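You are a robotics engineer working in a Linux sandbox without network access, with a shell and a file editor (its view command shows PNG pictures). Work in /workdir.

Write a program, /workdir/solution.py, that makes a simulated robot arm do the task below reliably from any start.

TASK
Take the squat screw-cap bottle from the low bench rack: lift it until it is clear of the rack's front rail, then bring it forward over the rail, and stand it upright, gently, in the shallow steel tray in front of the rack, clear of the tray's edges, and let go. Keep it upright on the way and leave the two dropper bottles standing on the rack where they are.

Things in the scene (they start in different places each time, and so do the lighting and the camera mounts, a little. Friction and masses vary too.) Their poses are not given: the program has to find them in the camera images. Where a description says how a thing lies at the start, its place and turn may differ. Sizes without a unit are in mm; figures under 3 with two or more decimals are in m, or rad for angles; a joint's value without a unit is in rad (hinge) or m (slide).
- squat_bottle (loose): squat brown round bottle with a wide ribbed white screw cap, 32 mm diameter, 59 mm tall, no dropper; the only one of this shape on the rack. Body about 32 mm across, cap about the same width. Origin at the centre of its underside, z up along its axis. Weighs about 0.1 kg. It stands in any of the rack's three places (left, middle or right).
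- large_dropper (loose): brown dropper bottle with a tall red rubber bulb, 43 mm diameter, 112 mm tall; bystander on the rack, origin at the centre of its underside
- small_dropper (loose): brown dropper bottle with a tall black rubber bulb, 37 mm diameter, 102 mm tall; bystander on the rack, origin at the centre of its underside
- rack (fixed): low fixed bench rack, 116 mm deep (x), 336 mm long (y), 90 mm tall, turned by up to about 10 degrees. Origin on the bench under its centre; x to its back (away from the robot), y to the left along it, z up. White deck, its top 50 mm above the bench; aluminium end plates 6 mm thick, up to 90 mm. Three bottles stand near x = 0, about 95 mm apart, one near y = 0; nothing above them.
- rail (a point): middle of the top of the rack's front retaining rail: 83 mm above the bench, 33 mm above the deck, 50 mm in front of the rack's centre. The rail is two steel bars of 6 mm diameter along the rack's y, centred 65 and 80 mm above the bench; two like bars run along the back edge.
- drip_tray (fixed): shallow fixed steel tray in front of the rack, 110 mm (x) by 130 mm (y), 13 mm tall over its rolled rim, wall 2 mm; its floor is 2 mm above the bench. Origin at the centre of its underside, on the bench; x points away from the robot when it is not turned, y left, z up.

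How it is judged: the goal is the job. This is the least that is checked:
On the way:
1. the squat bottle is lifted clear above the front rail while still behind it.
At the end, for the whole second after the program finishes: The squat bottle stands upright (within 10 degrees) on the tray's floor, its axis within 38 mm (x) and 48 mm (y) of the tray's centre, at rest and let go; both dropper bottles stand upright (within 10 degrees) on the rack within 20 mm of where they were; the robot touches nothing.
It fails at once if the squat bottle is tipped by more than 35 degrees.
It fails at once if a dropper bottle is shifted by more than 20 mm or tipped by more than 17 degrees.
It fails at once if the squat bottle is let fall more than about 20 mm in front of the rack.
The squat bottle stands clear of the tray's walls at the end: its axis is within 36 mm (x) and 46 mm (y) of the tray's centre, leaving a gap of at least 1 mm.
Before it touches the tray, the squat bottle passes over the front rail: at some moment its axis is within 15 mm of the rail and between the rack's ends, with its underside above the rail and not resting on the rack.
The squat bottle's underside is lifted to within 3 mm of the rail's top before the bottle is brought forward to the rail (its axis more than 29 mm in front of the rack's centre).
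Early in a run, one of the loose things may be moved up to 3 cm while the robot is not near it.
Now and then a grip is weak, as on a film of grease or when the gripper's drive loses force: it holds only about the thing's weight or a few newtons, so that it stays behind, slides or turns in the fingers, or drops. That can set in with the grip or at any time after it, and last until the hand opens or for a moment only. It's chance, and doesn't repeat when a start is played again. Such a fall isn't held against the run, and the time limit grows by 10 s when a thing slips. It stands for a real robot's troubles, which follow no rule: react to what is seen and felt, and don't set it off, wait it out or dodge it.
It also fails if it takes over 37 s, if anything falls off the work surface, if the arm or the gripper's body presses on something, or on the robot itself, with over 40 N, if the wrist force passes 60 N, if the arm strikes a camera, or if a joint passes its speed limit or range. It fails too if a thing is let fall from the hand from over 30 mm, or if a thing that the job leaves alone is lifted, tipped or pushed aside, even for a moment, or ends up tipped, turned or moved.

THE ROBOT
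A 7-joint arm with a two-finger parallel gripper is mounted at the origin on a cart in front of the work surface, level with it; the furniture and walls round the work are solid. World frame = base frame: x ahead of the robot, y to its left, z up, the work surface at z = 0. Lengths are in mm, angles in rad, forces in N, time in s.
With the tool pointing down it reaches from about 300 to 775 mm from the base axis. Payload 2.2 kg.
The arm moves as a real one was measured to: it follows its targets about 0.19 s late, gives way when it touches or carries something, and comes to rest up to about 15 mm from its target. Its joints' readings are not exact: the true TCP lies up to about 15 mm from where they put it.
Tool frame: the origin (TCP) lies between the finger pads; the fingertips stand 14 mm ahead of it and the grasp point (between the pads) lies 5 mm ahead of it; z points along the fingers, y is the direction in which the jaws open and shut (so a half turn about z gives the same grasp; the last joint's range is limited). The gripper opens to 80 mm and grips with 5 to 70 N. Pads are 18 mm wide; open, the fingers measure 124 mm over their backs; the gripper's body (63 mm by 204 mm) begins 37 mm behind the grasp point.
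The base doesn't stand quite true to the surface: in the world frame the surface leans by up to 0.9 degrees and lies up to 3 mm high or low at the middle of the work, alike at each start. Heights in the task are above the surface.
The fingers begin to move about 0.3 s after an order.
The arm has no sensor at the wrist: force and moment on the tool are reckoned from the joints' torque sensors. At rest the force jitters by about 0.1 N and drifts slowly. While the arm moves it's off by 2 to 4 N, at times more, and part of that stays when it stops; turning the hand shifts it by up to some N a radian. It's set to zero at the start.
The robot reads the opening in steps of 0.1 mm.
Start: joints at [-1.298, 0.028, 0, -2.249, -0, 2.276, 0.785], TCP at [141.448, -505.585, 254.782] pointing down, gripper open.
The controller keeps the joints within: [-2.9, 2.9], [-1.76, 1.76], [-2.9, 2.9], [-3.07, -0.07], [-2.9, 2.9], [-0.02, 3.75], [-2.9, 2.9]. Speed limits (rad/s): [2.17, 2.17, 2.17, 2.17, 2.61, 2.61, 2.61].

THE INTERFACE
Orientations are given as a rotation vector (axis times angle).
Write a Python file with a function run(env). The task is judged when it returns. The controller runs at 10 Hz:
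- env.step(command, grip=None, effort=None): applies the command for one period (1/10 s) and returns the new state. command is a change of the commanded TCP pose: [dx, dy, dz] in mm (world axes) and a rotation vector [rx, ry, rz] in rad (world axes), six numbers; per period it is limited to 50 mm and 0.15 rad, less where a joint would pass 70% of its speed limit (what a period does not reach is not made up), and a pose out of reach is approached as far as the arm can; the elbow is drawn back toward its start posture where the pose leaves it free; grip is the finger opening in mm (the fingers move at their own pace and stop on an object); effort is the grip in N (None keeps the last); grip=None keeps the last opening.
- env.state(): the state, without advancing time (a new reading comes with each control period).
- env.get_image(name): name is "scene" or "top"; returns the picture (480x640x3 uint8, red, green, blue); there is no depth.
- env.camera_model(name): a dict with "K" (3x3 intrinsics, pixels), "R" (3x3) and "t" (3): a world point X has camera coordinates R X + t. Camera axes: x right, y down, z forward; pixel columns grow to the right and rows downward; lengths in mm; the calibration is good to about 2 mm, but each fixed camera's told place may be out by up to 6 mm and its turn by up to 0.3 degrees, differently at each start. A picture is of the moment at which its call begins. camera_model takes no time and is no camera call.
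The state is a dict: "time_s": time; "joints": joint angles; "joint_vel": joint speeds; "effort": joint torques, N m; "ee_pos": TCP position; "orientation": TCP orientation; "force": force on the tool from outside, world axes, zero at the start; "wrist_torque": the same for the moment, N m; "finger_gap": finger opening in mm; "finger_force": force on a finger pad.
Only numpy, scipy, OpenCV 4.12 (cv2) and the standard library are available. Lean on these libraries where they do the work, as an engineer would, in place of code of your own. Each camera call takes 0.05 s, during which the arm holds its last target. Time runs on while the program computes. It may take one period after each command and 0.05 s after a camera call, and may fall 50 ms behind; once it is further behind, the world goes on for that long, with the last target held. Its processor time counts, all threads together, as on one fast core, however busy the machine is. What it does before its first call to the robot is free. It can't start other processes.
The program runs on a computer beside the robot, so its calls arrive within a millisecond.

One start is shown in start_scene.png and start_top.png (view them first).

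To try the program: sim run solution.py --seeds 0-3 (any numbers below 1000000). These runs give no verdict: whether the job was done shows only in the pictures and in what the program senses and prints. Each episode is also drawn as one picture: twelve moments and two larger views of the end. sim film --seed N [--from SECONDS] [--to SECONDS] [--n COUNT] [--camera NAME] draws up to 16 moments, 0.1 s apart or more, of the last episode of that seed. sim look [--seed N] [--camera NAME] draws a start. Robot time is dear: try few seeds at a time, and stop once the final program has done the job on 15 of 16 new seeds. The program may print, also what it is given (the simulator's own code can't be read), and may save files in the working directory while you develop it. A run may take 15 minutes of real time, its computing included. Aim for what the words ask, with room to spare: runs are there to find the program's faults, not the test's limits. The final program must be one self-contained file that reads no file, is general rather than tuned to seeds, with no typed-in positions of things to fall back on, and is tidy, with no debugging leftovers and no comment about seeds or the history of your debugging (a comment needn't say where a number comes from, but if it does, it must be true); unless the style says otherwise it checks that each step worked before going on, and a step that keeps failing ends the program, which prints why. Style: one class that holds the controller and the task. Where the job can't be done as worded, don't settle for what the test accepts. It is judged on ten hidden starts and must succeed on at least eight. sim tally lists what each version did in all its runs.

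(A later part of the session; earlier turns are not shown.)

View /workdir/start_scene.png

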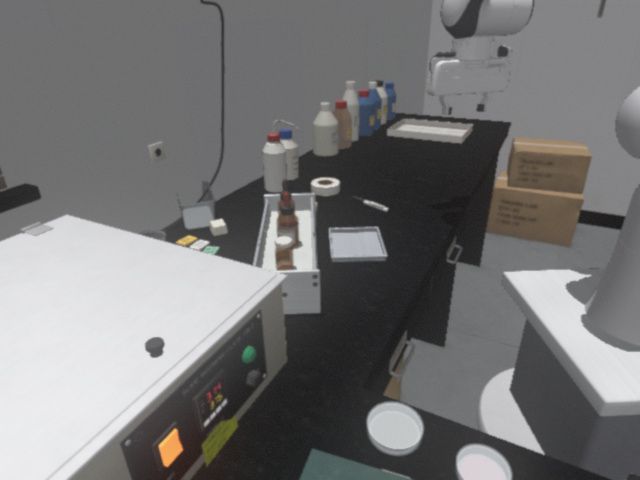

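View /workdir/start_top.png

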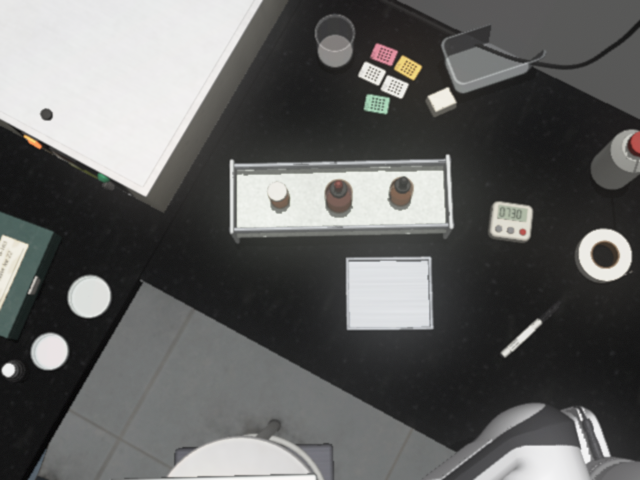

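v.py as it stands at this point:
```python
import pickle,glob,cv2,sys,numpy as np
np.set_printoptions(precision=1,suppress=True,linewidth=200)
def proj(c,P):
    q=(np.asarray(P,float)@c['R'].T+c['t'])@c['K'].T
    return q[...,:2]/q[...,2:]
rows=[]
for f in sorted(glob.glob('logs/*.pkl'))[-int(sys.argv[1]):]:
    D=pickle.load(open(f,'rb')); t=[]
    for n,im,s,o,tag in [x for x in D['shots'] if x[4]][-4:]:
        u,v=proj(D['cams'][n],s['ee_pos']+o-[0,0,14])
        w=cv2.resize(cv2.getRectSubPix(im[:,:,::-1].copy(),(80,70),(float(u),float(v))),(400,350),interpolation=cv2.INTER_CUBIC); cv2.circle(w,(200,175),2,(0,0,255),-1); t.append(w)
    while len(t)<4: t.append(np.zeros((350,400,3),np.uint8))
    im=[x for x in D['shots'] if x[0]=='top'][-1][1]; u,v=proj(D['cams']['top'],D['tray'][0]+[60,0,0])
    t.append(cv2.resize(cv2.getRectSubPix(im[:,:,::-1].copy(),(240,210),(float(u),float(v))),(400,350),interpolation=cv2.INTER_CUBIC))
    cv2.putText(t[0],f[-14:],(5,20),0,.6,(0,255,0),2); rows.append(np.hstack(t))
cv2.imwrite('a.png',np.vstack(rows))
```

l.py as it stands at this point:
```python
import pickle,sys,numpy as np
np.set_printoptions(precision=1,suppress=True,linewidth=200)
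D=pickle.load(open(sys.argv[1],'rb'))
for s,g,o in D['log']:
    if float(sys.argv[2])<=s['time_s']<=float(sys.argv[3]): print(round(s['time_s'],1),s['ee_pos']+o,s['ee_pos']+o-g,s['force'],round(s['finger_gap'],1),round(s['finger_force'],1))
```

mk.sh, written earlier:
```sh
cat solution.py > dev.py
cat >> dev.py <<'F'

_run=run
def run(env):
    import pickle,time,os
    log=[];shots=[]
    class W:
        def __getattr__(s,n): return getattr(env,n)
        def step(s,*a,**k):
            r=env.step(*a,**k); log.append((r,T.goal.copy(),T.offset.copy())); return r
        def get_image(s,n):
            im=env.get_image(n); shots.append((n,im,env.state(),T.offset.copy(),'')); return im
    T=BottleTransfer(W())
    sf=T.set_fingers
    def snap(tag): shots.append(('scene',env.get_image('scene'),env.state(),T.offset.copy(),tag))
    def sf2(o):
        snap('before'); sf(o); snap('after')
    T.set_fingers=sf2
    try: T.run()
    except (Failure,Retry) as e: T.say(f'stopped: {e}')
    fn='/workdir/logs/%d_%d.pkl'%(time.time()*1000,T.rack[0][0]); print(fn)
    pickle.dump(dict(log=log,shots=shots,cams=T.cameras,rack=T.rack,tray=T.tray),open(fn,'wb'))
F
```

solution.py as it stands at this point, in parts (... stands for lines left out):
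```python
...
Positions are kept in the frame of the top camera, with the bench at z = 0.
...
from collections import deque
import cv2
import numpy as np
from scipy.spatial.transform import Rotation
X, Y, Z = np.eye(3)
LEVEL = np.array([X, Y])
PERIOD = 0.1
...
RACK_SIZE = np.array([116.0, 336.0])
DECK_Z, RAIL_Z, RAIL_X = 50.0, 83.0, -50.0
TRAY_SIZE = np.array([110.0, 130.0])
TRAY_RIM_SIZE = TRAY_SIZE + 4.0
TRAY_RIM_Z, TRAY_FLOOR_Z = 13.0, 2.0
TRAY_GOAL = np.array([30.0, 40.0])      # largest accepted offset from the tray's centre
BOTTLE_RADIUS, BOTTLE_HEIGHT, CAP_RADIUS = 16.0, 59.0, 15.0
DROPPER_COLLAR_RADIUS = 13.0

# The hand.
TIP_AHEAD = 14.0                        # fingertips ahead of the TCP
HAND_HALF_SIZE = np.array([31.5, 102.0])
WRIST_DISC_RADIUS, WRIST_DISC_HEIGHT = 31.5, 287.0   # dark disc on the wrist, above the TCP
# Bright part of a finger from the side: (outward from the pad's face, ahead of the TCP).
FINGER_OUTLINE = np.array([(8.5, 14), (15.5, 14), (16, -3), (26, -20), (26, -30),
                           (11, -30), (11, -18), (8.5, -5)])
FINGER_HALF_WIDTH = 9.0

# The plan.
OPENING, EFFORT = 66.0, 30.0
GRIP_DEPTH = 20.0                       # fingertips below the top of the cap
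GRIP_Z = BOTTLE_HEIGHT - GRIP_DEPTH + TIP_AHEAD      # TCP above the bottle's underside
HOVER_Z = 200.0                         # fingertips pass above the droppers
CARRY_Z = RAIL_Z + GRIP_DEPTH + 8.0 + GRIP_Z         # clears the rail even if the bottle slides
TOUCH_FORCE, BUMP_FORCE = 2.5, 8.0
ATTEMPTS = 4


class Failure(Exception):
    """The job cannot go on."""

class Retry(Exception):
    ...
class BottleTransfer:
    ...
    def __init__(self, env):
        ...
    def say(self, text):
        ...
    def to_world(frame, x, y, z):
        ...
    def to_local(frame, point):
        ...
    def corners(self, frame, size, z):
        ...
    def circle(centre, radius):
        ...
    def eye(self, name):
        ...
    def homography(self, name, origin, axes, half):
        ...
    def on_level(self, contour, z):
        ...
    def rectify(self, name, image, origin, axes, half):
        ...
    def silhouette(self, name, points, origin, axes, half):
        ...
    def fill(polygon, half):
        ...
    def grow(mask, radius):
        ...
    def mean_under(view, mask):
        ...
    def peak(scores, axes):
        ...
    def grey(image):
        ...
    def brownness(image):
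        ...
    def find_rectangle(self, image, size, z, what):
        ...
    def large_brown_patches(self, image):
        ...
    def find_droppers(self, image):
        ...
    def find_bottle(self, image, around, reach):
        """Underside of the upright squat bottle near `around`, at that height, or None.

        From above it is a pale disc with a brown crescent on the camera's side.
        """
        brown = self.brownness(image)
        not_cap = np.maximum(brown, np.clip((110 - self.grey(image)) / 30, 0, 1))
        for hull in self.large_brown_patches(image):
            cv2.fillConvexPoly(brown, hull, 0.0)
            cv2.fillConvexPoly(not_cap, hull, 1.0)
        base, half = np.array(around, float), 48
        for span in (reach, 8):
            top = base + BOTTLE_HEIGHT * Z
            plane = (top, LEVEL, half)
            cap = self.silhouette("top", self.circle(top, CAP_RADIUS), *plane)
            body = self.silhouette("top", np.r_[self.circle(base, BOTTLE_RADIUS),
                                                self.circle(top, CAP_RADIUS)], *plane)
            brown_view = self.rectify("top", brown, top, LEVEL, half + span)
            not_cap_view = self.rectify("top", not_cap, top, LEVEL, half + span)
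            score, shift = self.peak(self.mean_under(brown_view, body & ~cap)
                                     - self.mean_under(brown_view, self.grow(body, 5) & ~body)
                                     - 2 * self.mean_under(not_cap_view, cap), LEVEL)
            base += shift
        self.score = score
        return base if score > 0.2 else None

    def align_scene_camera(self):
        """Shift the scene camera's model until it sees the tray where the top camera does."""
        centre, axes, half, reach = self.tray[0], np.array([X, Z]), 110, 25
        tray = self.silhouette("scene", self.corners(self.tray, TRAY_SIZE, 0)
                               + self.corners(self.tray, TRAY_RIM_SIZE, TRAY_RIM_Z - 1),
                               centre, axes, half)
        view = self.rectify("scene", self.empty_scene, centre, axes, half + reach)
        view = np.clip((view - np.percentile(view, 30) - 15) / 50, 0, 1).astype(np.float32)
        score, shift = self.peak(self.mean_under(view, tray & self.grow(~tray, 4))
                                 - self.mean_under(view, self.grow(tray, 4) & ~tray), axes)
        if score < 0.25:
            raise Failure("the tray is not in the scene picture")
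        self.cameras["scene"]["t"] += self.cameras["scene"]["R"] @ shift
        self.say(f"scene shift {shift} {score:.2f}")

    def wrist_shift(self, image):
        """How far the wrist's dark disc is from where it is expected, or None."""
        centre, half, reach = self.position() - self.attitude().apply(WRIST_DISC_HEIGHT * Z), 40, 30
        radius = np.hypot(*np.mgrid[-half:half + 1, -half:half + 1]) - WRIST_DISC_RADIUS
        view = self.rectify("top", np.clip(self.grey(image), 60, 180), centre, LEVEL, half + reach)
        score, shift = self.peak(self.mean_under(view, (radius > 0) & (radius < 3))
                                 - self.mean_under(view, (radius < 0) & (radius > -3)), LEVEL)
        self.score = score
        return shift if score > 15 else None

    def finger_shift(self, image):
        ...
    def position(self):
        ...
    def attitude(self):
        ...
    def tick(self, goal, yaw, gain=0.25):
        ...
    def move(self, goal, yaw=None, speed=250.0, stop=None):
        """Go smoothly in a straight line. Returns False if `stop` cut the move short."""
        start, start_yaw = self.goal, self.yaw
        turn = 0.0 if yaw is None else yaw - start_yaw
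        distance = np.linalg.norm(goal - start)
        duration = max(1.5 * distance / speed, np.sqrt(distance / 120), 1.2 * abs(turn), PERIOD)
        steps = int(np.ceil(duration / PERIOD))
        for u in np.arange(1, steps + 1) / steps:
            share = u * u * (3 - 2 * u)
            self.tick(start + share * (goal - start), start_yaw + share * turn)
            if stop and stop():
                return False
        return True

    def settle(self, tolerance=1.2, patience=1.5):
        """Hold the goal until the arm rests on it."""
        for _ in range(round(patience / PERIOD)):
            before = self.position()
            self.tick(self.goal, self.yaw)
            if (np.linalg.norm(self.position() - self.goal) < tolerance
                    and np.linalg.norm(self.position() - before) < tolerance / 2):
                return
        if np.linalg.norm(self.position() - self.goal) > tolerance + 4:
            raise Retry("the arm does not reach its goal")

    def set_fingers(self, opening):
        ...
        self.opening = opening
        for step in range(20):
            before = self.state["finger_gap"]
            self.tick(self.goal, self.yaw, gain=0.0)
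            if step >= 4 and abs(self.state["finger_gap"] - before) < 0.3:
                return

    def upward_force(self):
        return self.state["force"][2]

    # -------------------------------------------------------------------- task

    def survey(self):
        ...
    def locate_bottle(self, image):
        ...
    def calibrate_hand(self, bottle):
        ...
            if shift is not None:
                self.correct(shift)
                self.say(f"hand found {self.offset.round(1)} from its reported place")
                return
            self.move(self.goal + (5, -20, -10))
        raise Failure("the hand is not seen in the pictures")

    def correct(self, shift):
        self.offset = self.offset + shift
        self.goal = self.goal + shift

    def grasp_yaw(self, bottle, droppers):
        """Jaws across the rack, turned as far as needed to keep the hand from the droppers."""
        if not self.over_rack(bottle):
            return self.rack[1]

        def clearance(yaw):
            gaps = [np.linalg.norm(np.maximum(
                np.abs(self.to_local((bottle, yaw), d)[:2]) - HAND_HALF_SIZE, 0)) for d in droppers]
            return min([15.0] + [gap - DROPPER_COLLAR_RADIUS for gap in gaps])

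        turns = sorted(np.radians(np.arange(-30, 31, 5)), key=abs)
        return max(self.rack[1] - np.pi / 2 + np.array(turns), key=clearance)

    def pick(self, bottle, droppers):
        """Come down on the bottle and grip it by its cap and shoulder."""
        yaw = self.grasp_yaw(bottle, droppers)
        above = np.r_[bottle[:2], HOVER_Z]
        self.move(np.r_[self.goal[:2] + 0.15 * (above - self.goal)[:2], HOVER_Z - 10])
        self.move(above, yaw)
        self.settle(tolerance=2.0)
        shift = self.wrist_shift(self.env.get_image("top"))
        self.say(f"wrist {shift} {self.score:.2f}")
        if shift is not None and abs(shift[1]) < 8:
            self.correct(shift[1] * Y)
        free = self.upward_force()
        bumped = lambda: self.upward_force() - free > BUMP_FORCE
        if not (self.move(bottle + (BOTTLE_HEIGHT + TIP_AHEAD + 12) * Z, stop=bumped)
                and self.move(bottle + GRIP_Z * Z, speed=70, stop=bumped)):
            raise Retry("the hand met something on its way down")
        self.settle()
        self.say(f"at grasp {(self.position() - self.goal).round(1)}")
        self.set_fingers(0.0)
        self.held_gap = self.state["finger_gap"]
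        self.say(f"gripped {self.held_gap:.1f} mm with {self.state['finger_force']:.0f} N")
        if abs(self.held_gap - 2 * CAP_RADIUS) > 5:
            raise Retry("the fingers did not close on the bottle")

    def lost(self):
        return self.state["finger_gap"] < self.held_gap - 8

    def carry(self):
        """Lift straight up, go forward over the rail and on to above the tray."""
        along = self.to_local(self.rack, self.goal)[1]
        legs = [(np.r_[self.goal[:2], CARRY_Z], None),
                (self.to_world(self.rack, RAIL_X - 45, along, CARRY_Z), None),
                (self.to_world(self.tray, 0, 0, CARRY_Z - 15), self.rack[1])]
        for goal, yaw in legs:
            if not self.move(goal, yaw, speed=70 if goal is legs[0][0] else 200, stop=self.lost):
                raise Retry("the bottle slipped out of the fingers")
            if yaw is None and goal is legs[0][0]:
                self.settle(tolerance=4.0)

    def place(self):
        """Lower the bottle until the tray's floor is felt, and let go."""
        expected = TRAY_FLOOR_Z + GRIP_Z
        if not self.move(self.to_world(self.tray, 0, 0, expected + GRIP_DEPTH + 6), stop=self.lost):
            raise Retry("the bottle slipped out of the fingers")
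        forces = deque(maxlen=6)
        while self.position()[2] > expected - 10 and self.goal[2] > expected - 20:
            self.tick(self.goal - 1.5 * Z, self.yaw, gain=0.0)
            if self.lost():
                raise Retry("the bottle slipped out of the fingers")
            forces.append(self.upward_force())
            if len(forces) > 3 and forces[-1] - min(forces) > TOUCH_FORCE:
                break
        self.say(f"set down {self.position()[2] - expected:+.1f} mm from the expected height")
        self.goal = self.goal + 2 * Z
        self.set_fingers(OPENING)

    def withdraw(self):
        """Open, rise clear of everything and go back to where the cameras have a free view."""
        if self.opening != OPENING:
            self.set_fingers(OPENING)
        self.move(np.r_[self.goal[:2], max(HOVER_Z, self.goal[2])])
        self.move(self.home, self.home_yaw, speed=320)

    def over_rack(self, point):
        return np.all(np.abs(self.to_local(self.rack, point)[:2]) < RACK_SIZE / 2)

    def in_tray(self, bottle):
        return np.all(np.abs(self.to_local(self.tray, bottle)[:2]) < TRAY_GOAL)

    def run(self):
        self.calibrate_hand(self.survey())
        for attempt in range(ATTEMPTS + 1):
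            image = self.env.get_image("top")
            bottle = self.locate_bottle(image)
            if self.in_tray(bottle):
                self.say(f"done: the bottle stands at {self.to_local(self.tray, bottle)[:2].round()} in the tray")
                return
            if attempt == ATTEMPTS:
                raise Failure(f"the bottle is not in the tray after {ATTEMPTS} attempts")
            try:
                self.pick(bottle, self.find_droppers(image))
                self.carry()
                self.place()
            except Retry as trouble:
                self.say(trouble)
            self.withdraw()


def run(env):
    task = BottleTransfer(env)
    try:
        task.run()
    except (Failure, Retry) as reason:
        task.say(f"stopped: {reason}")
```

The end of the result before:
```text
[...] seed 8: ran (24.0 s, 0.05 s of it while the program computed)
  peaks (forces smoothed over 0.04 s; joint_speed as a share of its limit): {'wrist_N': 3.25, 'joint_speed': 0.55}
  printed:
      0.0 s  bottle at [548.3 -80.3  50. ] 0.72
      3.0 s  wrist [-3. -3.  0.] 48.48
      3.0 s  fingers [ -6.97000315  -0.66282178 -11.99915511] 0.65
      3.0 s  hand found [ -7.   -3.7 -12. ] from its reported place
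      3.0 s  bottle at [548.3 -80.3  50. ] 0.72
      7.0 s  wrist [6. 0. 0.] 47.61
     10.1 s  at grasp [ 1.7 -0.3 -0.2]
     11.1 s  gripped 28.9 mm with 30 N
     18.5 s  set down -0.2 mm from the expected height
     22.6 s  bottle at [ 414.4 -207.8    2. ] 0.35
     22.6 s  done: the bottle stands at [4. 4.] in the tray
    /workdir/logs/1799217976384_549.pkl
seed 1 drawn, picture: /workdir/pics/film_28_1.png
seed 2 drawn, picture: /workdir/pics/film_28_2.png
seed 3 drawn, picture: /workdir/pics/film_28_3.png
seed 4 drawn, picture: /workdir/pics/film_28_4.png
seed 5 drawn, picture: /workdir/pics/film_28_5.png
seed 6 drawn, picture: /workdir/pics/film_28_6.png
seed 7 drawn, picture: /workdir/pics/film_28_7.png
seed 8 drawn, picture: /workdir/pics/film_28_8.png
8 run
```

```bash
cd /workdir; python3 v.py 8; python3 -c "
import cv2;a=cv2.imread('a.png');cv2.imwrite('a.png',cv2.resize(a,None,fx=.75,fy=.75,interpolation=cv2.INTER_AREA))"
```

View /workdir/a.png

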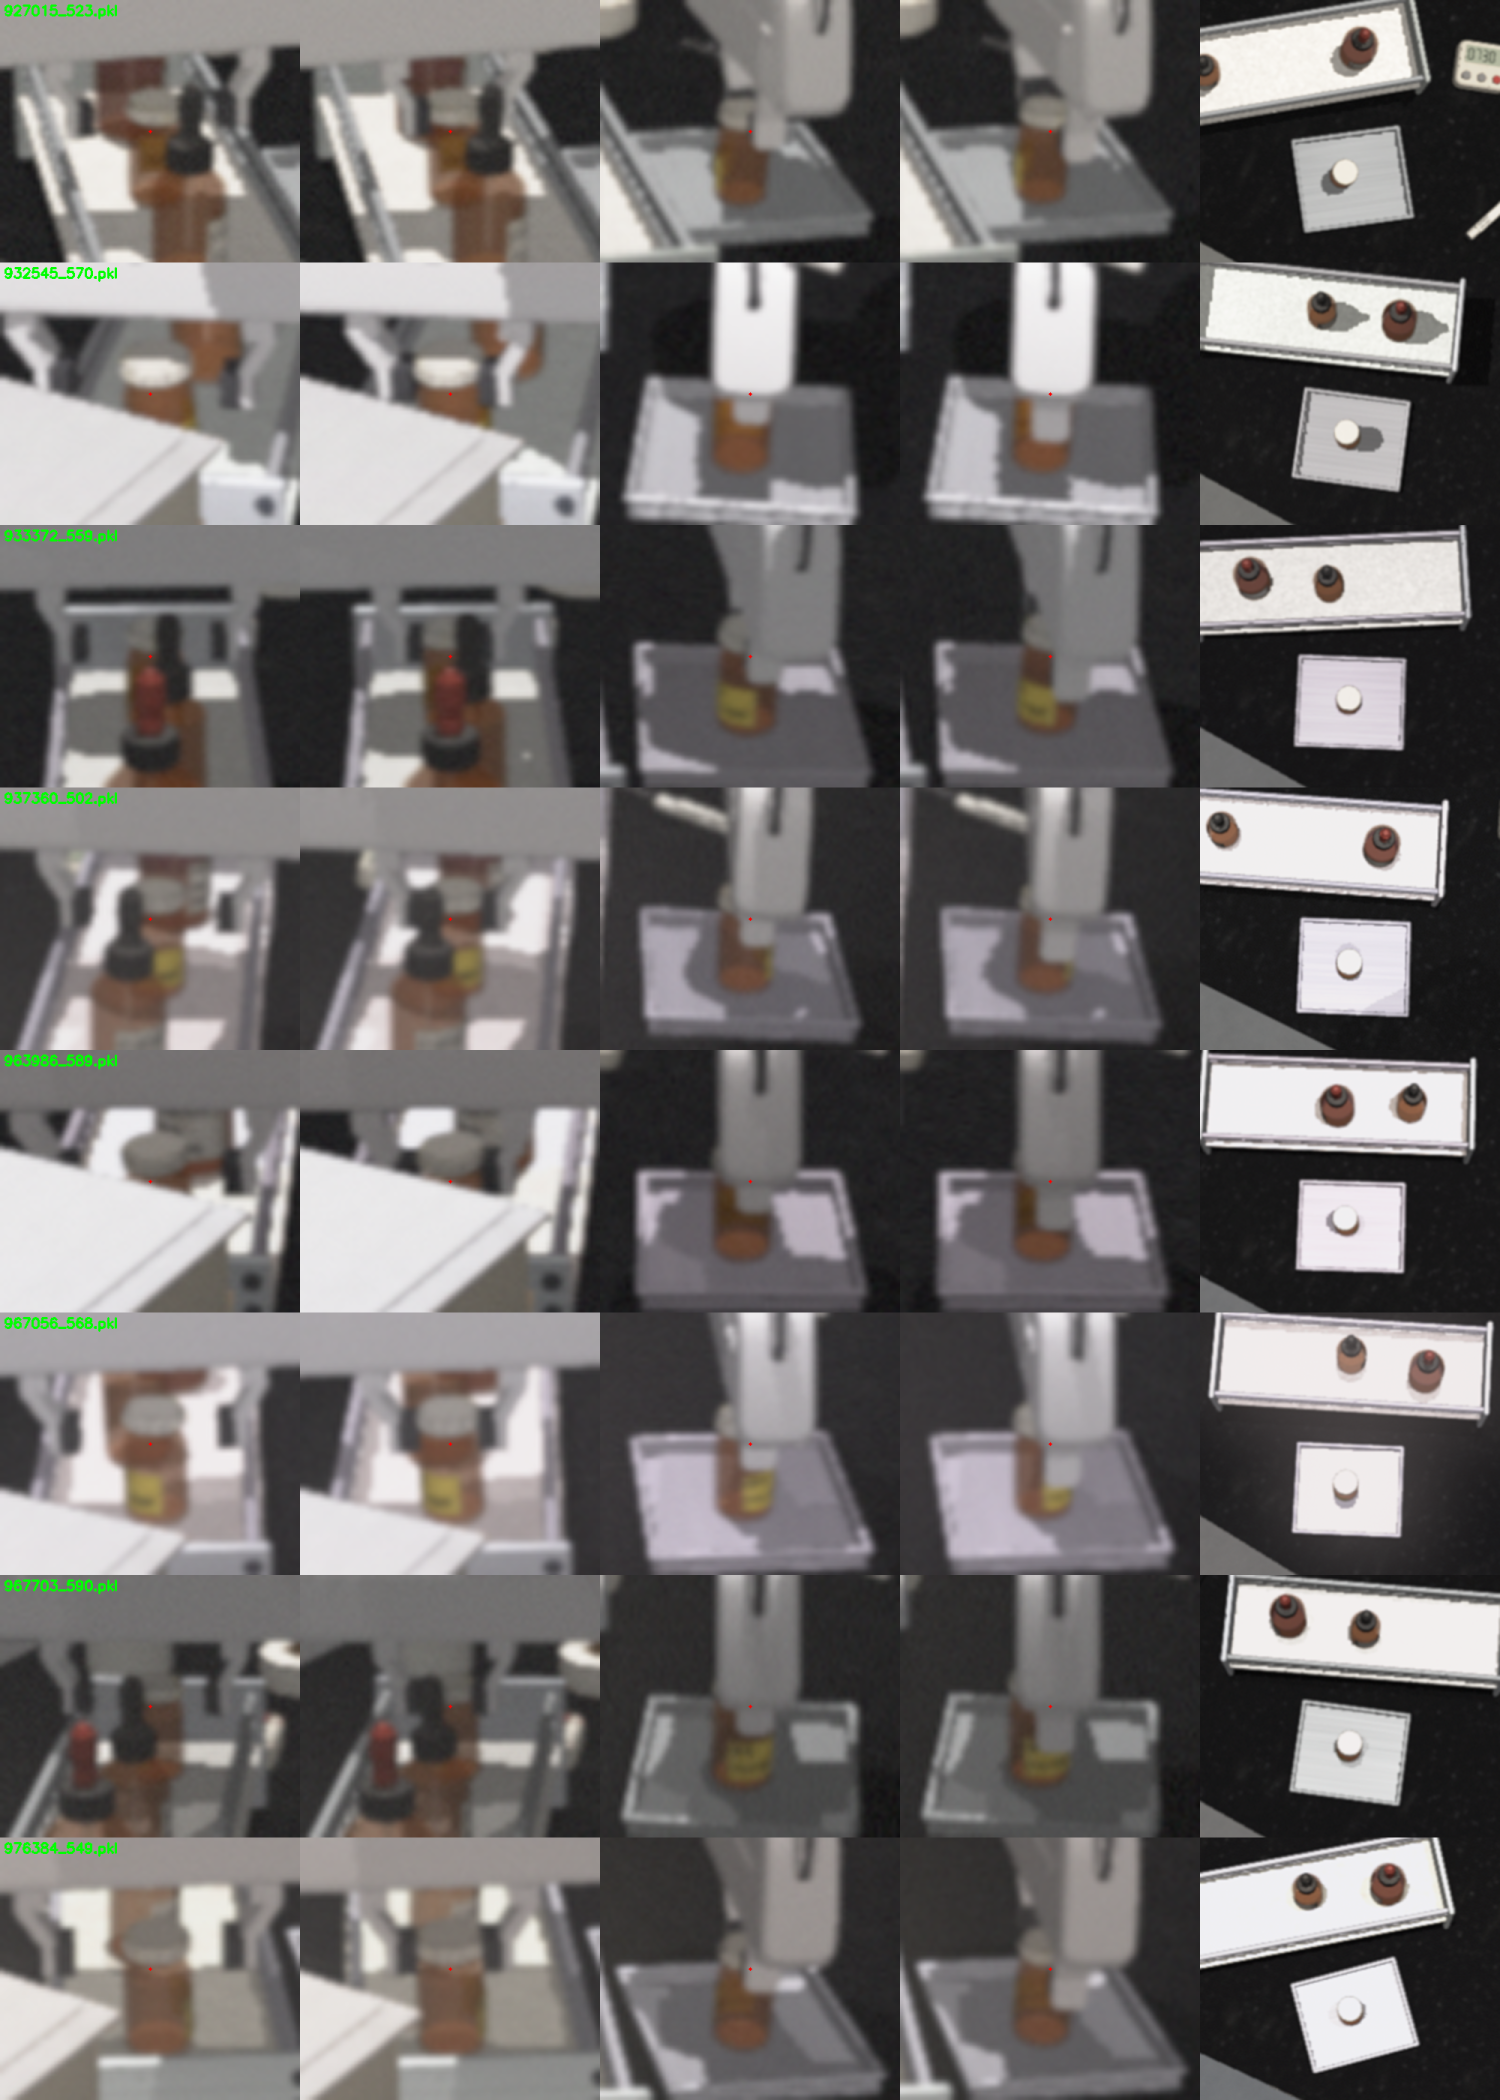

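```bash
cd /workdir; python3 - <<'E'
s=open('solution.py').read()
def rep(a,b,n=1):
    global s
    assert s.count(a)==n,(a,s.count(a))
    s=s.replace(a,b)
rep("        self.score = score\n","",3)
rep('        self.say(f"scene shift {shift} {score:.2f}")\n','')
rep("WRIST_DISC_RADIUS, WRIST_DISC_HEIGHT = 31.5, 287.0   # dark disc on the wrist, above the TCP\n",
"# The dark disc on top of the wrist: radius, height above the TCP, offset to the right.\nDISC_RADIUS, DISC_HEIGHT, DISC_ASIDE = 31.5, 287.0, 3.0\n")
rep("        centre, half, reach = self.position() - self.attitude().apply(WRIST_DISC_HEIGHT * Z), 40, 30\n",
"        centre = self.position() - self.attitude().apply(DISC_HEIGHT * Z) - DISC_ASIDE * Y\n        half, reach = 40, 30\n")
rep("WRIST_DISC_RADIUS","DISC_RADIUS")
rep("TOUCH_FORCE, BUMP_FORCE = 2.5, 8.0","CREEP = 1.5                             # descent per period while feeling for a support\nTOUCH_FORCE, BUMP_FORCE = 3.0, 8.0")
a=s.index("    def upward_force")
s=s[:a]+'''    def correct(self, shift):
        """Take a seen shift of the hand into account, without moving it."""
        self.offset = self.offset + shift
        self.goal = self.goal + shift

    def upward_force(self):
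        return self.state["force"][2]

    def grip_is_weak(self):
        return self.state["finger_force"] < EFFORT / 2

    def check_held(self):
        if self.state["finger_gap"] < self.held_gap - 8:
            raise Retry("the bottle slipped out of the fingers")

    # -------------------------------------------------------------------- task

    def over_rack(self, point):
        return np.all(np.abs(self.to_local(self.rack, point)[:2]) < RACK_SIZE / 2)

    def in_tray(self, point):
        return np.all(np.abs(self.to_local(self.tray, point)[:2]) < TRAY_GOAL)

    def bottle_on_rack(self, image):
        bottle = self.find_bottle(image, self.to_world(self.rack, 0, 0, DECK_Z), 160)
        return bottle if bottle is not None and self.over_rack(bottle) else None

    def survey(self):
        """Find the rack, the tray and the bottle while the arm is out of the way."""
        top = self.env.get_image("top")
        self.empty_scene = self.grey(self.env.get_image("scene"))
        self.rack = self.find_rectangle(top, RACK_SIZE + 3, RAIL_Z, "rack")
        self.tray = self.find_rectangle(top, TRAY_RIM_SIZE, TRAY_RIM_Z, "tray")
        self.align_scene_camera()
        bottle = self.bottle_on_rack(top)
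        if bottle is None:
            raise Failure("the squat bottle is not seen on the rack")
        return bottle

    def go_before_rack(self, bottle, z):
        """Go where the hand has bare bench behind it and does not hide the bottle."""
        along = min(self.to_local(self.rack, bottle)[1] - 55,
                    self.to_local(self.rack, self.tray[0])[1])
        self.move(self.to_world(self.rack, -190, along, z), self.rack[1] - np.pi / 2, speed=320)

    def calibrate_hand(self, bottle):
        """Show the hand to both cameras: the wrist gives its y, the fingers its x and z."""
        self.opening = OPENING
        self.go_before_rack(bottle, 110)
        for _ in range(3):
            self.settle()
            shift = self.wrist_shift(self.env.get_image("top"))
            if shift is not None:
                self.correct(shift[1] * Y)
                shift = self.finger_shift(self.env.get_image("scene"))
            if shift is not None:
                self.correct(shift)
                self.say(f"hand seen {self.offset.round(1)} from its reported place")
                return
            self.move(self.goal + (5, -20, -10))
        raise Failure("the hand is not seen in the pictures")

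    def look(self, last_seen):
        """Clear the top camera's view; return the standing bottle and the droppers."""
        if self.goal[2] < HOVER_Z:
            self.move(np.r_[self.goal[:2], HOVER_Z])
        if last_seen is not None and self.over_rack(last_seen):
            self.go_before_rack(last_seen, HOVER_Z)
            self.settle(tolerance=10.0)
            image = self.env.get_image("top")
            bottle = self.bottle_on_rack(image)
            if bottle is not None:
                return bottle, self.find_droppers(image)
        self.move(self.home, self.home_yaw, speed=320)
        for _ in range(3):
            self.settle(tolerance=10.0)
            image = self.env.get_image("top")
            bottle = self.bottle_on_rack(image)
            if bottle is None:
                bottle = self.find_bottle(image, self.to_world(self.tray, 0, 0, TRAY_FLOOR_Z), 220)
            if bottle is not None:
                return bottle, self.find_droppers(image)
        raise Failure("the squat bottle is not seen standing upright; it may have fallen over")

    def grasp_yaw(self, bottle, droppers):
        """On the rack: jaws across it, turned as needed to keep the hand from the droppers."""
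        if not self.over_rack(bottle):
            return self.rack[1]

        def clearance(yaw):
            beyond = [np.abs(self.to_local((bottle, yaw), d)[:2]) - HAND_HALF_SIZE for d in droppers]
            return min([15.0] + [np.linalg.norm(np.maximum(b, 0)) - DROPPER_COLLAR_RADIUS
                                 for b in beyond])

        turns = np.radians(sorted(range(-30, 31, 5), key=abs))
        return max(self.rack[1] - np.pi / 2 + turns, key=clearance)

    def pick(self, bottle, droppers):
        """Come down on the bottle and grip it by its cap and shoulder."""
        self.move(np.r_[bottle[:2], HOVER_Z], self.grasp_yaw(bottle, droppers))
        self.settle()
        shift = self.wrist_shift(self.env.get_image("top"))
        if shift is not None and abs(shift[1]) < 10:
            self.correct(shift[1] * Y)
        else:
            self.say("wrist not seen above the bottle; keeping the earlier calibration")

        free = self.upward_force()
        for z, speed in ((BOTTLE_HEIGHT + TIP_AHEAD + 12, 130), (GRIP_Z, 60)):
            if not self.move(bottle + z * Z, speed=speed,
                             stop=lambda: self.upward_force() - free > BUMP_FORCE):
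                self.goal = self.position() + 5 * Z
                raise Retry("the hand met something on its way down")
        self.settle()

        self.set_fingers(0.0)
        if self.grip_is_weak():
            self.say("the grip is weak; gripping again")
            self.set_fingers(2 * BOTTLE_RADIUS + 12)
            self.set_fingers(0.0)
        self.held_gap = self.state["finger_gap"]
        if abs(self.held_gap - 2 * CAP_RADIUS) > 5 or self.grip_is_weak():
            raise Retry("no firm grip on the bottle")
        self.say(f"gripped {self.held_gap:.1f} mm with {self.state['finger_force']:.0f} N")

    def lift(self, bottle):
        """Lift straight up; if the grip fades on the way, put the bottle back."""
        def faded():
            self.check_held()
            return self.grip_is_weak()

        z = CARRY_Z if self.over_rack(bottle) else CARRY_Z - RAIL_Z + TRAY_RIM_Z
        if self.move(np.r_[self.goal[:2], z], speed=80, stop=faded):
            self.settle(tolerance=5.0)
        if faded():
            self.set_down(bottle)
            raise Retry("the grip faded during the lift")

    def carry(self, bottle):
        """Go forward over the rail, turning the hand's long side parallel to the rack."""
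        z = self.goal[2]
        if self.over_rack(bottle):
            along = self.to_local(self.rack, bottle)[1]
            self.move(self.to_world(self.rack, RAIL_X - 45, along, z),
                      (self.yaw + self.rack[1]) / 2, speed=200, stop=self.check_held)
            z -= 30
        self.move(self.to_world(self.tray, 0, 0, z), self.rack[1], stop=self.check_held)

    def set_down(self, place):
        """Lower the bottle until its support is felt, and let go.

        The slow part begins high enough for a bottle that has slid down in the fingers, and
        ends a little too low, where a bottle in a weak grip is down without having been felt.
        """
        expected = place[2] + GRIP_Z
        self.move(np.r_[place[:2], min(self.goal[2], expected + GRIP_DEPTH + 6)],
                  stop=self.check_held)
        forces, felt = deque([self.upward_force()], maxlen=12), False
        while not felt and self.position()[2] > expected - 8 and self.goal[2] > expected - 18:
            before = self.position()[2]
            self.tick(self.goal - CREEP * Z, self.yaw, gain=0.0)
            self.check_held()
            forces.append(self.upward_force())
            felt = (len(forces) > 5 and forces[-1] - np.median(forces) > TOUCH_FORCE
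                    and before - self.position()[2] < CREEP / 2)
        self.say(f"set down {self.position()[2] - expected:+.1f} mm from the expected height, "
                 f"support {'felt' if felt else 'not felt'}")
        self.goal = self.goal + 3 * Z
        self.release()

    def release(self):
        if self.opening != OPENING:
            self.set_fingers(OPENING)
        if self.state["finger_gap"] < OPENING - 10:
            raise Failure("the fingers do not open")

    def run(self):
        bottle = self.survey()
        self.calibrate_hand(bottle)
        bottle, droppers = self.look(bottle)
        for _ in range(ATTEMPTS):
            self.say(f"bottle at {bottle.round()}")
            try:
                self.pick(bottle, droppers)
                self.lift(bottle)
                self.carry(bottle)
                self.set_down(self.to_world(self.tray, 0, 0, TRAY_FLOOR_Z))
            except Retry as trouble:
                self.say(trouble)
                self.release()
            bottle, droppers = self.look(bottle if self.over_rack(self.goal) else None)
            if self.in_tray(bottle):
                self.say(f"done: the bottle stands {self.to_local(self.tray, bottle)[:2].round()} "
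                         f"from the tray's centre; {len(droppers)} droppers seen on the rack")
                return
        raise Failure(f"the bottle is not in the tray after {ATTEMPTS} attempts")


def run(env):
    task = BottleTransfer(env)
    try:
        task.run()
    except (Failure, Retry) as reason:
        task.say(f"stopped: {reason}")
'''
rep("def settle(self, tolerance=1.2, patience=1.5)","def settle(self, tolerance=2.0, patience=1.5)")
rep("        steps = int(np.ceil(duration / PERIOD))\n","        steps = int(np.ceil(duration / PERIOD))\n")
open('solution.py','w').write(s)
E
sh mk.sh; sim run dev.py --seeds 9-12
```

```text
seed 9: ran (22.3 s, 0.05 s of it while the program computed)
  peaks (forces smoothed over 0.04 s; joint_speed as a share of its limit): {'wrist_N': 3.46, 'joint_speed': 0.51}
  printed:
      2.8 s  hand seen [ 5.   6.5 -8. ] from its reported place
      4.3 s  bottle at [ 533. -210.   50.]
     10.2 s  gripped 29.2 mm with 28 N
     16.7 s  set down -2.0 mm from the expected height, support felt
     20.9 s  done: the bottle stands [1. 2.] from the tray's centre; 2 droppers seen on the rack
    /workdir/logs/1799218182496_526.pkl
seed 10: ran (22.9 s, 0.05 s of it while the program computed)
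  peaks (forces smoothed over 0.04 s; joint_speed as a share of its limit): {'wrist_N': 3.04, 'joint_speed': 0.51}
  printed:
      3.1 s  hand seen [-6.9  2.9 -8. ] from its reported place
      4.6 s  bottle at [ 594. -153.   50.]
     10.6 s  gripped 29.5 mm with 30 N
     16.9 s  set down -2.1 mm from the expected height, support felt
     21.5 s  done: the bottle stands [4. 6.] from the tray's centre; 2 droppers seen on the rack
    /workdir/logs/1799218176321_580.pkl
seed 11: ran (22.7 s, 0.05 s of it while the program computed)
  peaks (forces smoothed over 0.04 s; joint_speed as a share of its limit): {'wrist_N': 4.83, 'joint_speed': 0.46}
  printed:
      2.7 s  hand seen [-9.9  5.5 -6. ] from its reported place
      4.3 s  bottle at [ 510. -290.   50.]
     10.2 s  gripped 29.5 mm with 30 N
     16.9 s  set down -1.1 mm from the expected height, support felt
     21.3 s  done: the bottle stands [-5.  2.] from the tray's centre; 2 droppers seen on the rack
    /workdir/logs/1799218181729_524.pkl
seed 12: ran (23.45 s)
  peaks (forces smoothed over 0.04 s; joint_speed as a share of its limit): {'wrist_N': 3.8, 'joint_speed': 0.46}
  printed:
      3.5 s  hand seen [-4.   6.5 -9. ] from its reported place
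      5.1 s  bottle at [ 636. -242.   50.]
     10.9 s  gripped 28.8 mm with 29 N
     17.5 s  set down -1.6 mm from the expected height, support felt
     22.1 s  done: the bottle stands [-0.  4.] from the tray's centre; 2 droppers seen on the rack
    /workdir/logs/1799218181343_637.pkl
seed 9 drawn, picture: /workdir/pics/film_32_9.png
seed 10 drawn, picture: /workdir/pics/film_32_10.png
seed 11 drawn, picture: /workdir/pics/film_32_11.png
seed 12 drawn, picture: /workdir/pics/film_32_12.png
4 run
```

```bash
cd /workdir; python3 - <<'E'
s=open('solution.py').read()
def rep(a,b,n=1):
    global s
    assert s.count(a)==n,(a,s.count(a))
    s=s.replace(a,b)
rep('"""Hold the goal until the arm rests on it."""','"""Hold the goal until the arm rests on it. Returns whether it got near enough."""')
rep('''                return
        if np.linalg.norm(self.position() - self.goal) > tolerance + 4:
            raise Retry("the arm does not reach its goal")
''','''                break
        return np.linalg.norm(self.position() - self.goal) < tolerance + 3
''')
rep('''                raise Retry("the hand met something on its way down")
        self.settle()
''','''                raise Retry("the hand met something on its way down")
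        if not self.settle():
            raise Retry("the hand does not reach the bottle")
''')
rep('''        if self.move(np.r_[self.goal[:2], z], speed=80, stop=faded):
            self.settle(tolerance=5.0)
        if faded():
            self.set_down(bottle)
            raise Retry("the grip faded during the lift")
''','''        lifted = self.move(np.r_[self.goal[:2], z], speed=80, stop=faded) and self.settle(5.0)
        if faded() or not lifted:
            self.set_down(bottle)
            raise Retry("the lift did not succeed; the bottle is put back")
''')
rep("except (Failure, Retry) as reason","except Failure as reason")
open('solution.py','w').write(s)
E
sh mk.sh
cat > inj.py <<'E'
import sys
s=open('dev.py').read()
M={
'stay':"if ph=='lift' and n<12: k['grip']=33 if n<9 else 0",
'drive':"if (ph=='lift' and n>=6) or ph=='set_down': k['effort']=5",
'droprack':"if ph=='lift' and 8<=n<12: k['grip']=36",
'droptray':"if ph=='set_down' and n<3: k['grip']=36",
}
for name,code in M.items():
    t=s.replace("            r=env.step(*a,**k);","            ph,n=P['ph'],P['n']; P['n']+=1\n            if P['picks']==1:\n                "+code+"\n            r=env.step(*a,**k);")
    t=t.replace("    sf=T.set_fingers","""    P=dict(ph='',n=0,picks=0)
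    def wrap(name):
        f=getattr(T,name)
        def g(*a):
            P.update(ph=name,n=0); P['picks']+=name=='pick'; return f(*a)
        setattr(T,name,g)
    for name in ('pick','lift','carry','set_down','release'): wrap(name)
    sf=T.set_fingers""")
    open('inj_%s.py'%name,'w').write(t)
E
python3 inj.py; for m in stay:13 drive:14 droprack:15 droptray:16; do echo == $m; sim run inj_${m%:*}.py --seeds ${m#*:}; done
```

```text
== stay:13
seed 13: ran (34.25 s)
  peaks (forces smoothed over 0.04 s; joint_speed as a share of its limit): {'wrist_N': 4.87, 'joint_speed': 0.49}
  printed:
      3.1 s  hand seen [-1.   3.1 -8. ] from its reported place
      4.5 s  bottle at [ 620. -164.   50.]
     10.4 s  gripped 29.4 mm with 30 N
     12.3 s  set down +9.0 mm from the expected height, support felt
     13.2 s  the lift did not succeed; the bottle is put back
     15.9 s  bottle at [ 625. -164.   50.]
     21.9 s  gripped 29.4 mm with 30 N
     28.2 s  set down -1.8 mm from the expected height, support felt
     32.9 s  done: the bottle stands [-0.  4.] from the tray's centre; 2 droppers seen on the rack
    /workdir/logs/1799218254241_612.pkl
seed 13 drawn, picture: /workdir/pics/film_33_13.png
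1 run
== drive:14
seed 14: ran (34.11 s, 0.06 s of it while the program computed)
  peaks (forces smoothed over 0.04 s; joint_speed as a share of its limit): {'wrist_N': 3.35, 'joint_speed': 0.55}
  printed:
      2.9 s  hand seen [-6.9  7.1 -9. ] from its reported place
      4.4 s  bottle at [507. -71.  50.]
     10.3 s  gripped 28.7 mm with 29 N
     11.9 s  the bottle slipped out of the fingers
     15.7 s  bottle at [512. -71.  50.]
     21.8 s  gripped 28.5 mm with 29 N
     28.3 s  set down -2.6 mm from the expected height, support felt
     32.7 s  done: the bottle stands [4. 2.] from the tray's centre; 2 droppers seen on the rack
    /workdir/logs/1799218302214_510.pkl
seed 14 drawn, picture: /workdir/pics/film_34_14.png
1 run
== droprack:15
seed 15: ran (34.41 s, 0.06 s of it while the program computed)
  peaks (forces smoothed over 0.04 s; joint_speed as a share of its limit): {'wrist_N': 3.75, 'joint_speed': 0.52}
  printed:
      3.1 s  hand seen [-4.9  4.8 -8. ] from its reported place
      4.6 s  bottle at [ 623. -139.   50.]
     10.6 s  gripped 29.8 mm with 30 N
     12.3 s  the bottle slipped out of the fingers
     16.0 s  bottle at [ 628. -137.   50.]
     21.9 s  gripped 29.7 mm with 30 N
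     28.4 s  set down -2.1 mm from the expected height, support felt
     33.0 s  done: the bottle stands [-0.  3.] from the tray's centre; 2 droppers seen on the rack
    /workdir/logs/1799218360050_607.pkl
seed 15 drawn, picture: /workdir/pics/film_35_15.png
1 run
== droptray:16
seed 16: ran (20.4 s, 0.05 s of it while the program computed)
  peaks (forces smoothed over 0.04 s; joint_speed as a share of its limit): {'wrist_N': 1.54, 'joint_speed': 0.53}
  printed:
      2.9 s  hand seen [-8.  -0.6 -7. ] from its reported place
      4.3 s  bottle at [ 539. -161.   50.]
     10.2 s  gripped 30.0 mm with 30 N
     14.4 s  the bottle slipped out of the fingers
     19.0 s  done: the bottle stands [5. 1.] from the tray's centre; 2 droppers seen on the rack
    /workdir/logs/1799218390495_537.pkl
seed 16 drawn, picture: /workdir/pics/film_36_16.png
1 run
```

```bash
cd /workdir; python3 l.py logs/*_612.pkl 10.3 13.6; echo; python3 l.py logs/1799218302214_510.pkl 10.3 12.6;  sim film --seed 14 --from 10.6 --to 13 --n 12
```

```text
10.3 [ 622.1 -164.9  102.8] [ 2.  -0.6 -0.2] [ 1.9  1.5 -0.2] 29.4 29.9
10.4 [ 622.1 -164.9  102.8] [ 2.  -0.6 -0.2] [ 2.   1.5 -0. ] 29.4 29.9
10.6 [ 622.1 -164.9  102.8] [ 2.  -0.6 -1.4] [1.9 1.2 0.1] 29.4 29.9
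10.7 [ 622.1 -164.9  102.8] [ 2.1 -0.6 -4.7] [ 1.7  1.5 -0.1] 29.4 29.9
10.8 [ 622.2 -164.9  102.9] [ 2.2 -0.6 -9.7] [ 1.8  1.5 -1.9] 29.4 29.9
10.9 [ 623.  -165.1  103.6] [  2.9  -0.8 -15.2] [ 1.9  1.7 -0.9] 32.4 0.1
11.0 [ 624.7 -165.6  106. ] [  4.7  -1.3 -12.9] [ 2.2  2.4 -0.5] 33.0 0.1
11.1 [ 626.  -166.   109.2] [ 5.9 -1.6 -8.1] [ 1.7  2.1 -0.3] 33.0 0.1
11.2 [ 626.7 -166.2  111.6] [ 6.7 -1.9 -4.2] [ 1.3  1.9 -0.4] 33.0 0.1
11.3 [ 627.  -166.2  112.2] [ 6.9 -1.9 -2.1] [1.1 2.4 0.4] 28.2 30.0
11.4 [ 627.  -166.2  112.2] [ 6.9 -1.9 -0.6] [1.2 2.5 0.2] 28.2 30.0
11.5 [ 627.  -166.2  112.2] [ 6.9 -1.9  0.9] [1.2 2.4 0.3] 28.2 30.0
11.6 [ 626.9 -166.2  112.2] [ 6.9 -1.9  2.4] [1.2 2.3 0.6] 28.2 30.0
11.7 [ 626.9 -166.2  112.2] [ 6.9 -1.9  3.9] [1.2 2.3 0.5] 28.2 30.0
11.8 [ 626.9 -166.2  112.1] [ 6.9 -1.9  5.3] [1.1 2.  1.1] 28.2 30.0
11.9 [ 626.9 -166.2  112.1] [ 6.8 -1.8  6.8] [1.4 2.1 1.6] 28.2 30.0
12.0 [ 626.9 -166.2  112.1] [ 6.8 -1.8  8.3] [1.6 2.2 2. ] 28.2 30.0
12.1 [ 626.8 -166.2  112.1] [ 6.8 -1.8  9.7] [1.7 2.1 2.3] 28.2 30.0
12.2 [ 626.8 -166.2  112. ] [ 6.8 -1.8 11.2] [1.6 2.1 3.1] 28.2 30.0
12.3 [ 626.8 -166.2  112. ] [ 6.8 -1.8 12.7] [1.4 1.9 3.9] 28.2 30.0
12.4 [ 626.8 -166.2  112. ] [ 6.7 -1.8  9.6] [1.1 2.3 4.4] 28.2 30.0
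12.6 [ 626.8 -166.2  112. ] [ 6.7 -1.8  9.6] [1.2 2.1 4.5] 28.2 30.0
12.7 [ 626.8 -166.2  112. ] [ 6.7 -1.8  9.6] [1.4 2.1 4.7] 28.2 30.0
12.8 [ 625.8 -165.9  110.3] [ 5.8 -1.6  8. ] [ 0.8  2.5 -0.2] 34.4 0.0
12.8 [ 624.4 -165.5  107.2] [ 4.3 -1.1  4.8] [0.9 1.7 1.1] 43.9 0.0
12.9 [ 623.7 -165.2  105.1] [ 3.7 -0.9  2.8] [0.9 1.7 1.9] 53.9 0.0
13.1 [ 623.5 -165.1  104.5] [ 3.5 -0.8  2.2] [1.  1.8 2.1] 63.2 0.0
13.2 [ 623.5 -165.1  104.5] [ 3.5 -0.8  2.2] [0.9 1.8 2.1] 65.7 0.0
13.2 [ 623.5 -165.1  104.5] [ 3.5 -0.8  2.2] [0.6 1.7 2.3] 66.0 0.0
13.4 [ 623.5 -165.1  104.5] [ 3.5 -0.8 -0.6] [0.9 1.7 2.4] 66.0 0.0
13.5 [ 623.5 -165.1  104.5] [ 3.5 -0.8 -8. ] [1.  1.8 2.3] 66.0 0.0
13.6 [ 623.6 -165.2  104.8] [  3.5  -0.8 -18.6] [0.7 1.7 1.7] 66.0 0.0

10.3 [509.2 -71.7 102.3] [ 1.7 -0.7 -0.7] [-0.8  0.1  0.2] 28.7 29.2
10.5 [509.2 -71.7 102.3] [ 1.8 -0.6 -1.9] [-0.9  0.4  0.7] 28.7 29.3
10.6 [509.3 -71.7 102.4] [ 1.8 -0.6 -5.2] [-0.8  0.1  0.2] 28.7 29.2
10.7 [509.4 -71.7 102.4] [  1.9  -0.7 -10.1] [-0.7  0.2 -1.2] 28.7 29.2
10.8 [509.9 -71.9 102.8] [  2.4  -0.8 -16. ] [-1.2  0.6 -1.5] 28.7 29.2
10.9 [511.3 -72.1 104.5] [  3.9  -1.1 -21.4] [-0.3  1.1 -1.4] 28.7 29.2
11.0 [513.1 -72.5 108.7] [  5.6  -1.4 -24.8] [ 0.2  1.1 -2.1] 28.7 29.2
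11.1 [513.9 -72.9 115.5] [  6.4  -1.8 -25.5] [-0.4  0.4 -3.1] 29.4 5.0
11.2 [513.8 -73.1 124.3] [  6.3  -2.1 -14.9] [-1.   0.4 -2.6] 29.4 5.0
11.3 [513.6 -73.1 132.4] [ 6.1 -2.1 -2.7] [ 0.1  0.2 -1.7] 29.4 5.0
11.4 [513.2 -72.7 136.1] [ 5.8 -1.7  5.3] [ 0.1  0.6 -2.1] 29.4 5.0
11.5 [512.2 -72.1 135.6] [ 4.7 -1.   6.6] [ 0.3  0.3 -2.2] 29.4 5.0
11.6 [510.  -71.3 133.8] [ 2.5 -0.2  6.3] [ 0.6  0.4 -1.7] 29.4 5.0
11.7 [507.9 -70.7 132.2] [0.5 0.3 6.2] [ 0.7  0.5 -2.2] 29.4 5.0
11.8 [506.8 -70.5 131.3] [-0.7  0.6  6.8] [ 0.3  0.  -1.2] 26.6 0.2
11.9 [506.7 -70.4 131.2] [-0.8  0.7  8.2] [ 0.3 -0.1 -1.1] 7.1 0.0
12.1 [506.3 -70.2 130.9] [-1.2  0.9  7.9] [ 0.2  0.3 -1.4] 0.4 0.0
12.2 [506.  -70.1 130.7] [-1.5  0.9  7.7] [ 0.1  0.3 -1.2] 0.4 0.0
12.2 [505.9 -70.1 130.6] [-1.5  1.   7.6] [ 0.3  0.1 -1.5] 0.4 0.0
12.3 [505.9 -70.1 130.6] [-1.5  1.   7.6] [ 0.3  0.1 -1.3] 6.6 0.0
12.4 [505.9 -70.1 130.6] [-1.5  1.   7.6] [ 0.2  0.1 -1.2] 16.1 0.0
12.6 [505.9 -70.1 130.6] [-1.5  1.   7.6] [ 0.6  0.5 -1.5] 26.1 0.0
picture: /workdir/pics/part_0_14.png
```

View /workdir/pics/part_0_14.png

```bash
cd /workdir; python3 - <<'E'
import pickle,glob,numpy as np
for f in sorted(glob.glob('logs/*.pkl')):
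    D=pickle.load(open(f,'rb'))
    g=np.array([(s['time_s'],s['finger_gap'],s['finger_force']) for s,_,_ in D['log'] if 20<s['finger_gap']<31 and s['finger_force']>4])
    print(f,len(g),g[2::8,1].round(1),g[2:,2].min().round(1))
E
```

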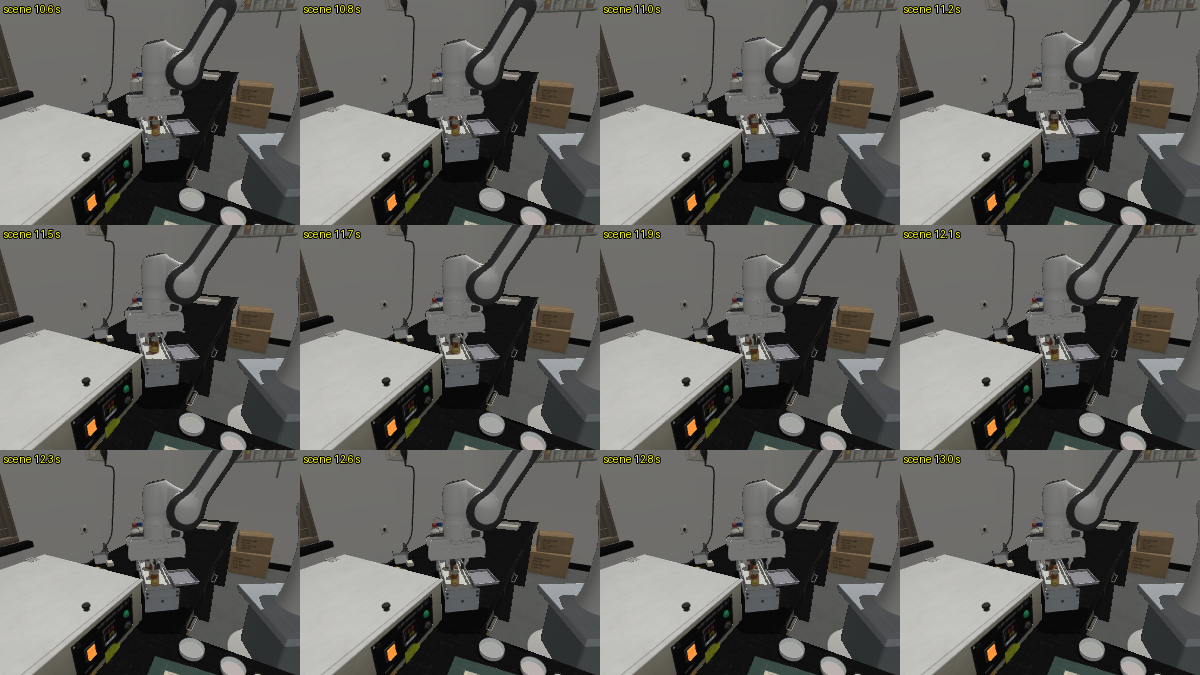

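```text
logs/1799217789308_624.pkl 76 [29.4 29.4 29.4 29.4 29.4 29.4 29.4 29.4 29.4 29.4] 30.0
logs/1799217794031_570.pkl 70 [29.2 29.2 29.2 29.2 29.2 29.2 29.2 29.2 29.2] 28.7
logs/1799217927015_523.pkl 80 [28.4 28.4 28.4 28.4 28.4 28.4 28.4 28.4 28.4 28.4] 29.7
logs/1799217932545_570.pkl 80 [29.1 29.1 29.1 29.1 29.1 29.1 29.1 29.1 29.1 29.1] 29.7
logs/1799217933372_559.pkl 80 [28.9 28.9 28.9 28.9 28.9 28.9 28.9 28.9 28.9 28.9] 29.2
logs/1799217937360_502.pkl 80 [29.2 29.2 29.2 29.2 29.2 29.2 29.2 29.2 29.2 29.2] 29.6
logs/1799217963986_589.pkl 79 [29.4 29.4 29.4 29.4 29.4 29.4 29.4 29.4 29.4 29.4] 29.7
logs/1799217967056_568.pkl 80 [28.9 28.9 28.9 28.9 28.9 28.9 28.9 28.9 28.9 28.9] 29.1
logs/1799217967703_590.pkl 79 [28.7 28.7 28.7 28.7 28.7 28.7 28.7 28.7 28.7 28.7] 29.4
logs/1799217976384_549.pkl 79 [28.9 28.9 28.9 28.7 28.5 28.5 28.5 28.5 28.5 28.5] 29.9
logs/1799218176321_580.pkl 69 [29.5 29.5 29.5 29.5 29.5 29.5 29.5 29.5 29.5] 29.7
logs/1799218181343_637.pkl 70 [28.8 28.8 28.8 28.8 28.8 28.8 28.8 28.8 28.8] 29.1
logs/1799218181729_524.pkl 73 [29.5 29.5 29.5 29.5 29.5 29.5 29.5 29.5 29.5] 29.6
logs/1799218182496_526.pkl 69 [29.2 29.2 29.2 29.2 29.2 29.2 29.2 29.2 29.2] 28.2
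logs/1799218254241_612.pkl 89 [29.4 28.2 28.2 29.4 29.4 29.4 29.4 29.4 29.4 29.4 29.4] 7.4
logs/1799218302214_510.pkl 85 [28.7 29.4 28.5 28.5 28.5 28.5 28.5 28.5 28.5 28.5 28.5] 5.0
logs/1799218360050_607.pkl 84 [29.8 29.8 29.7 29.7 29.7 29.7 29.7 29.7 29.7 29.7 29.7] 16.7
logs/1799218390495_537.pkl 40 [30. 30. 30. 30. 30.] 30.0
```

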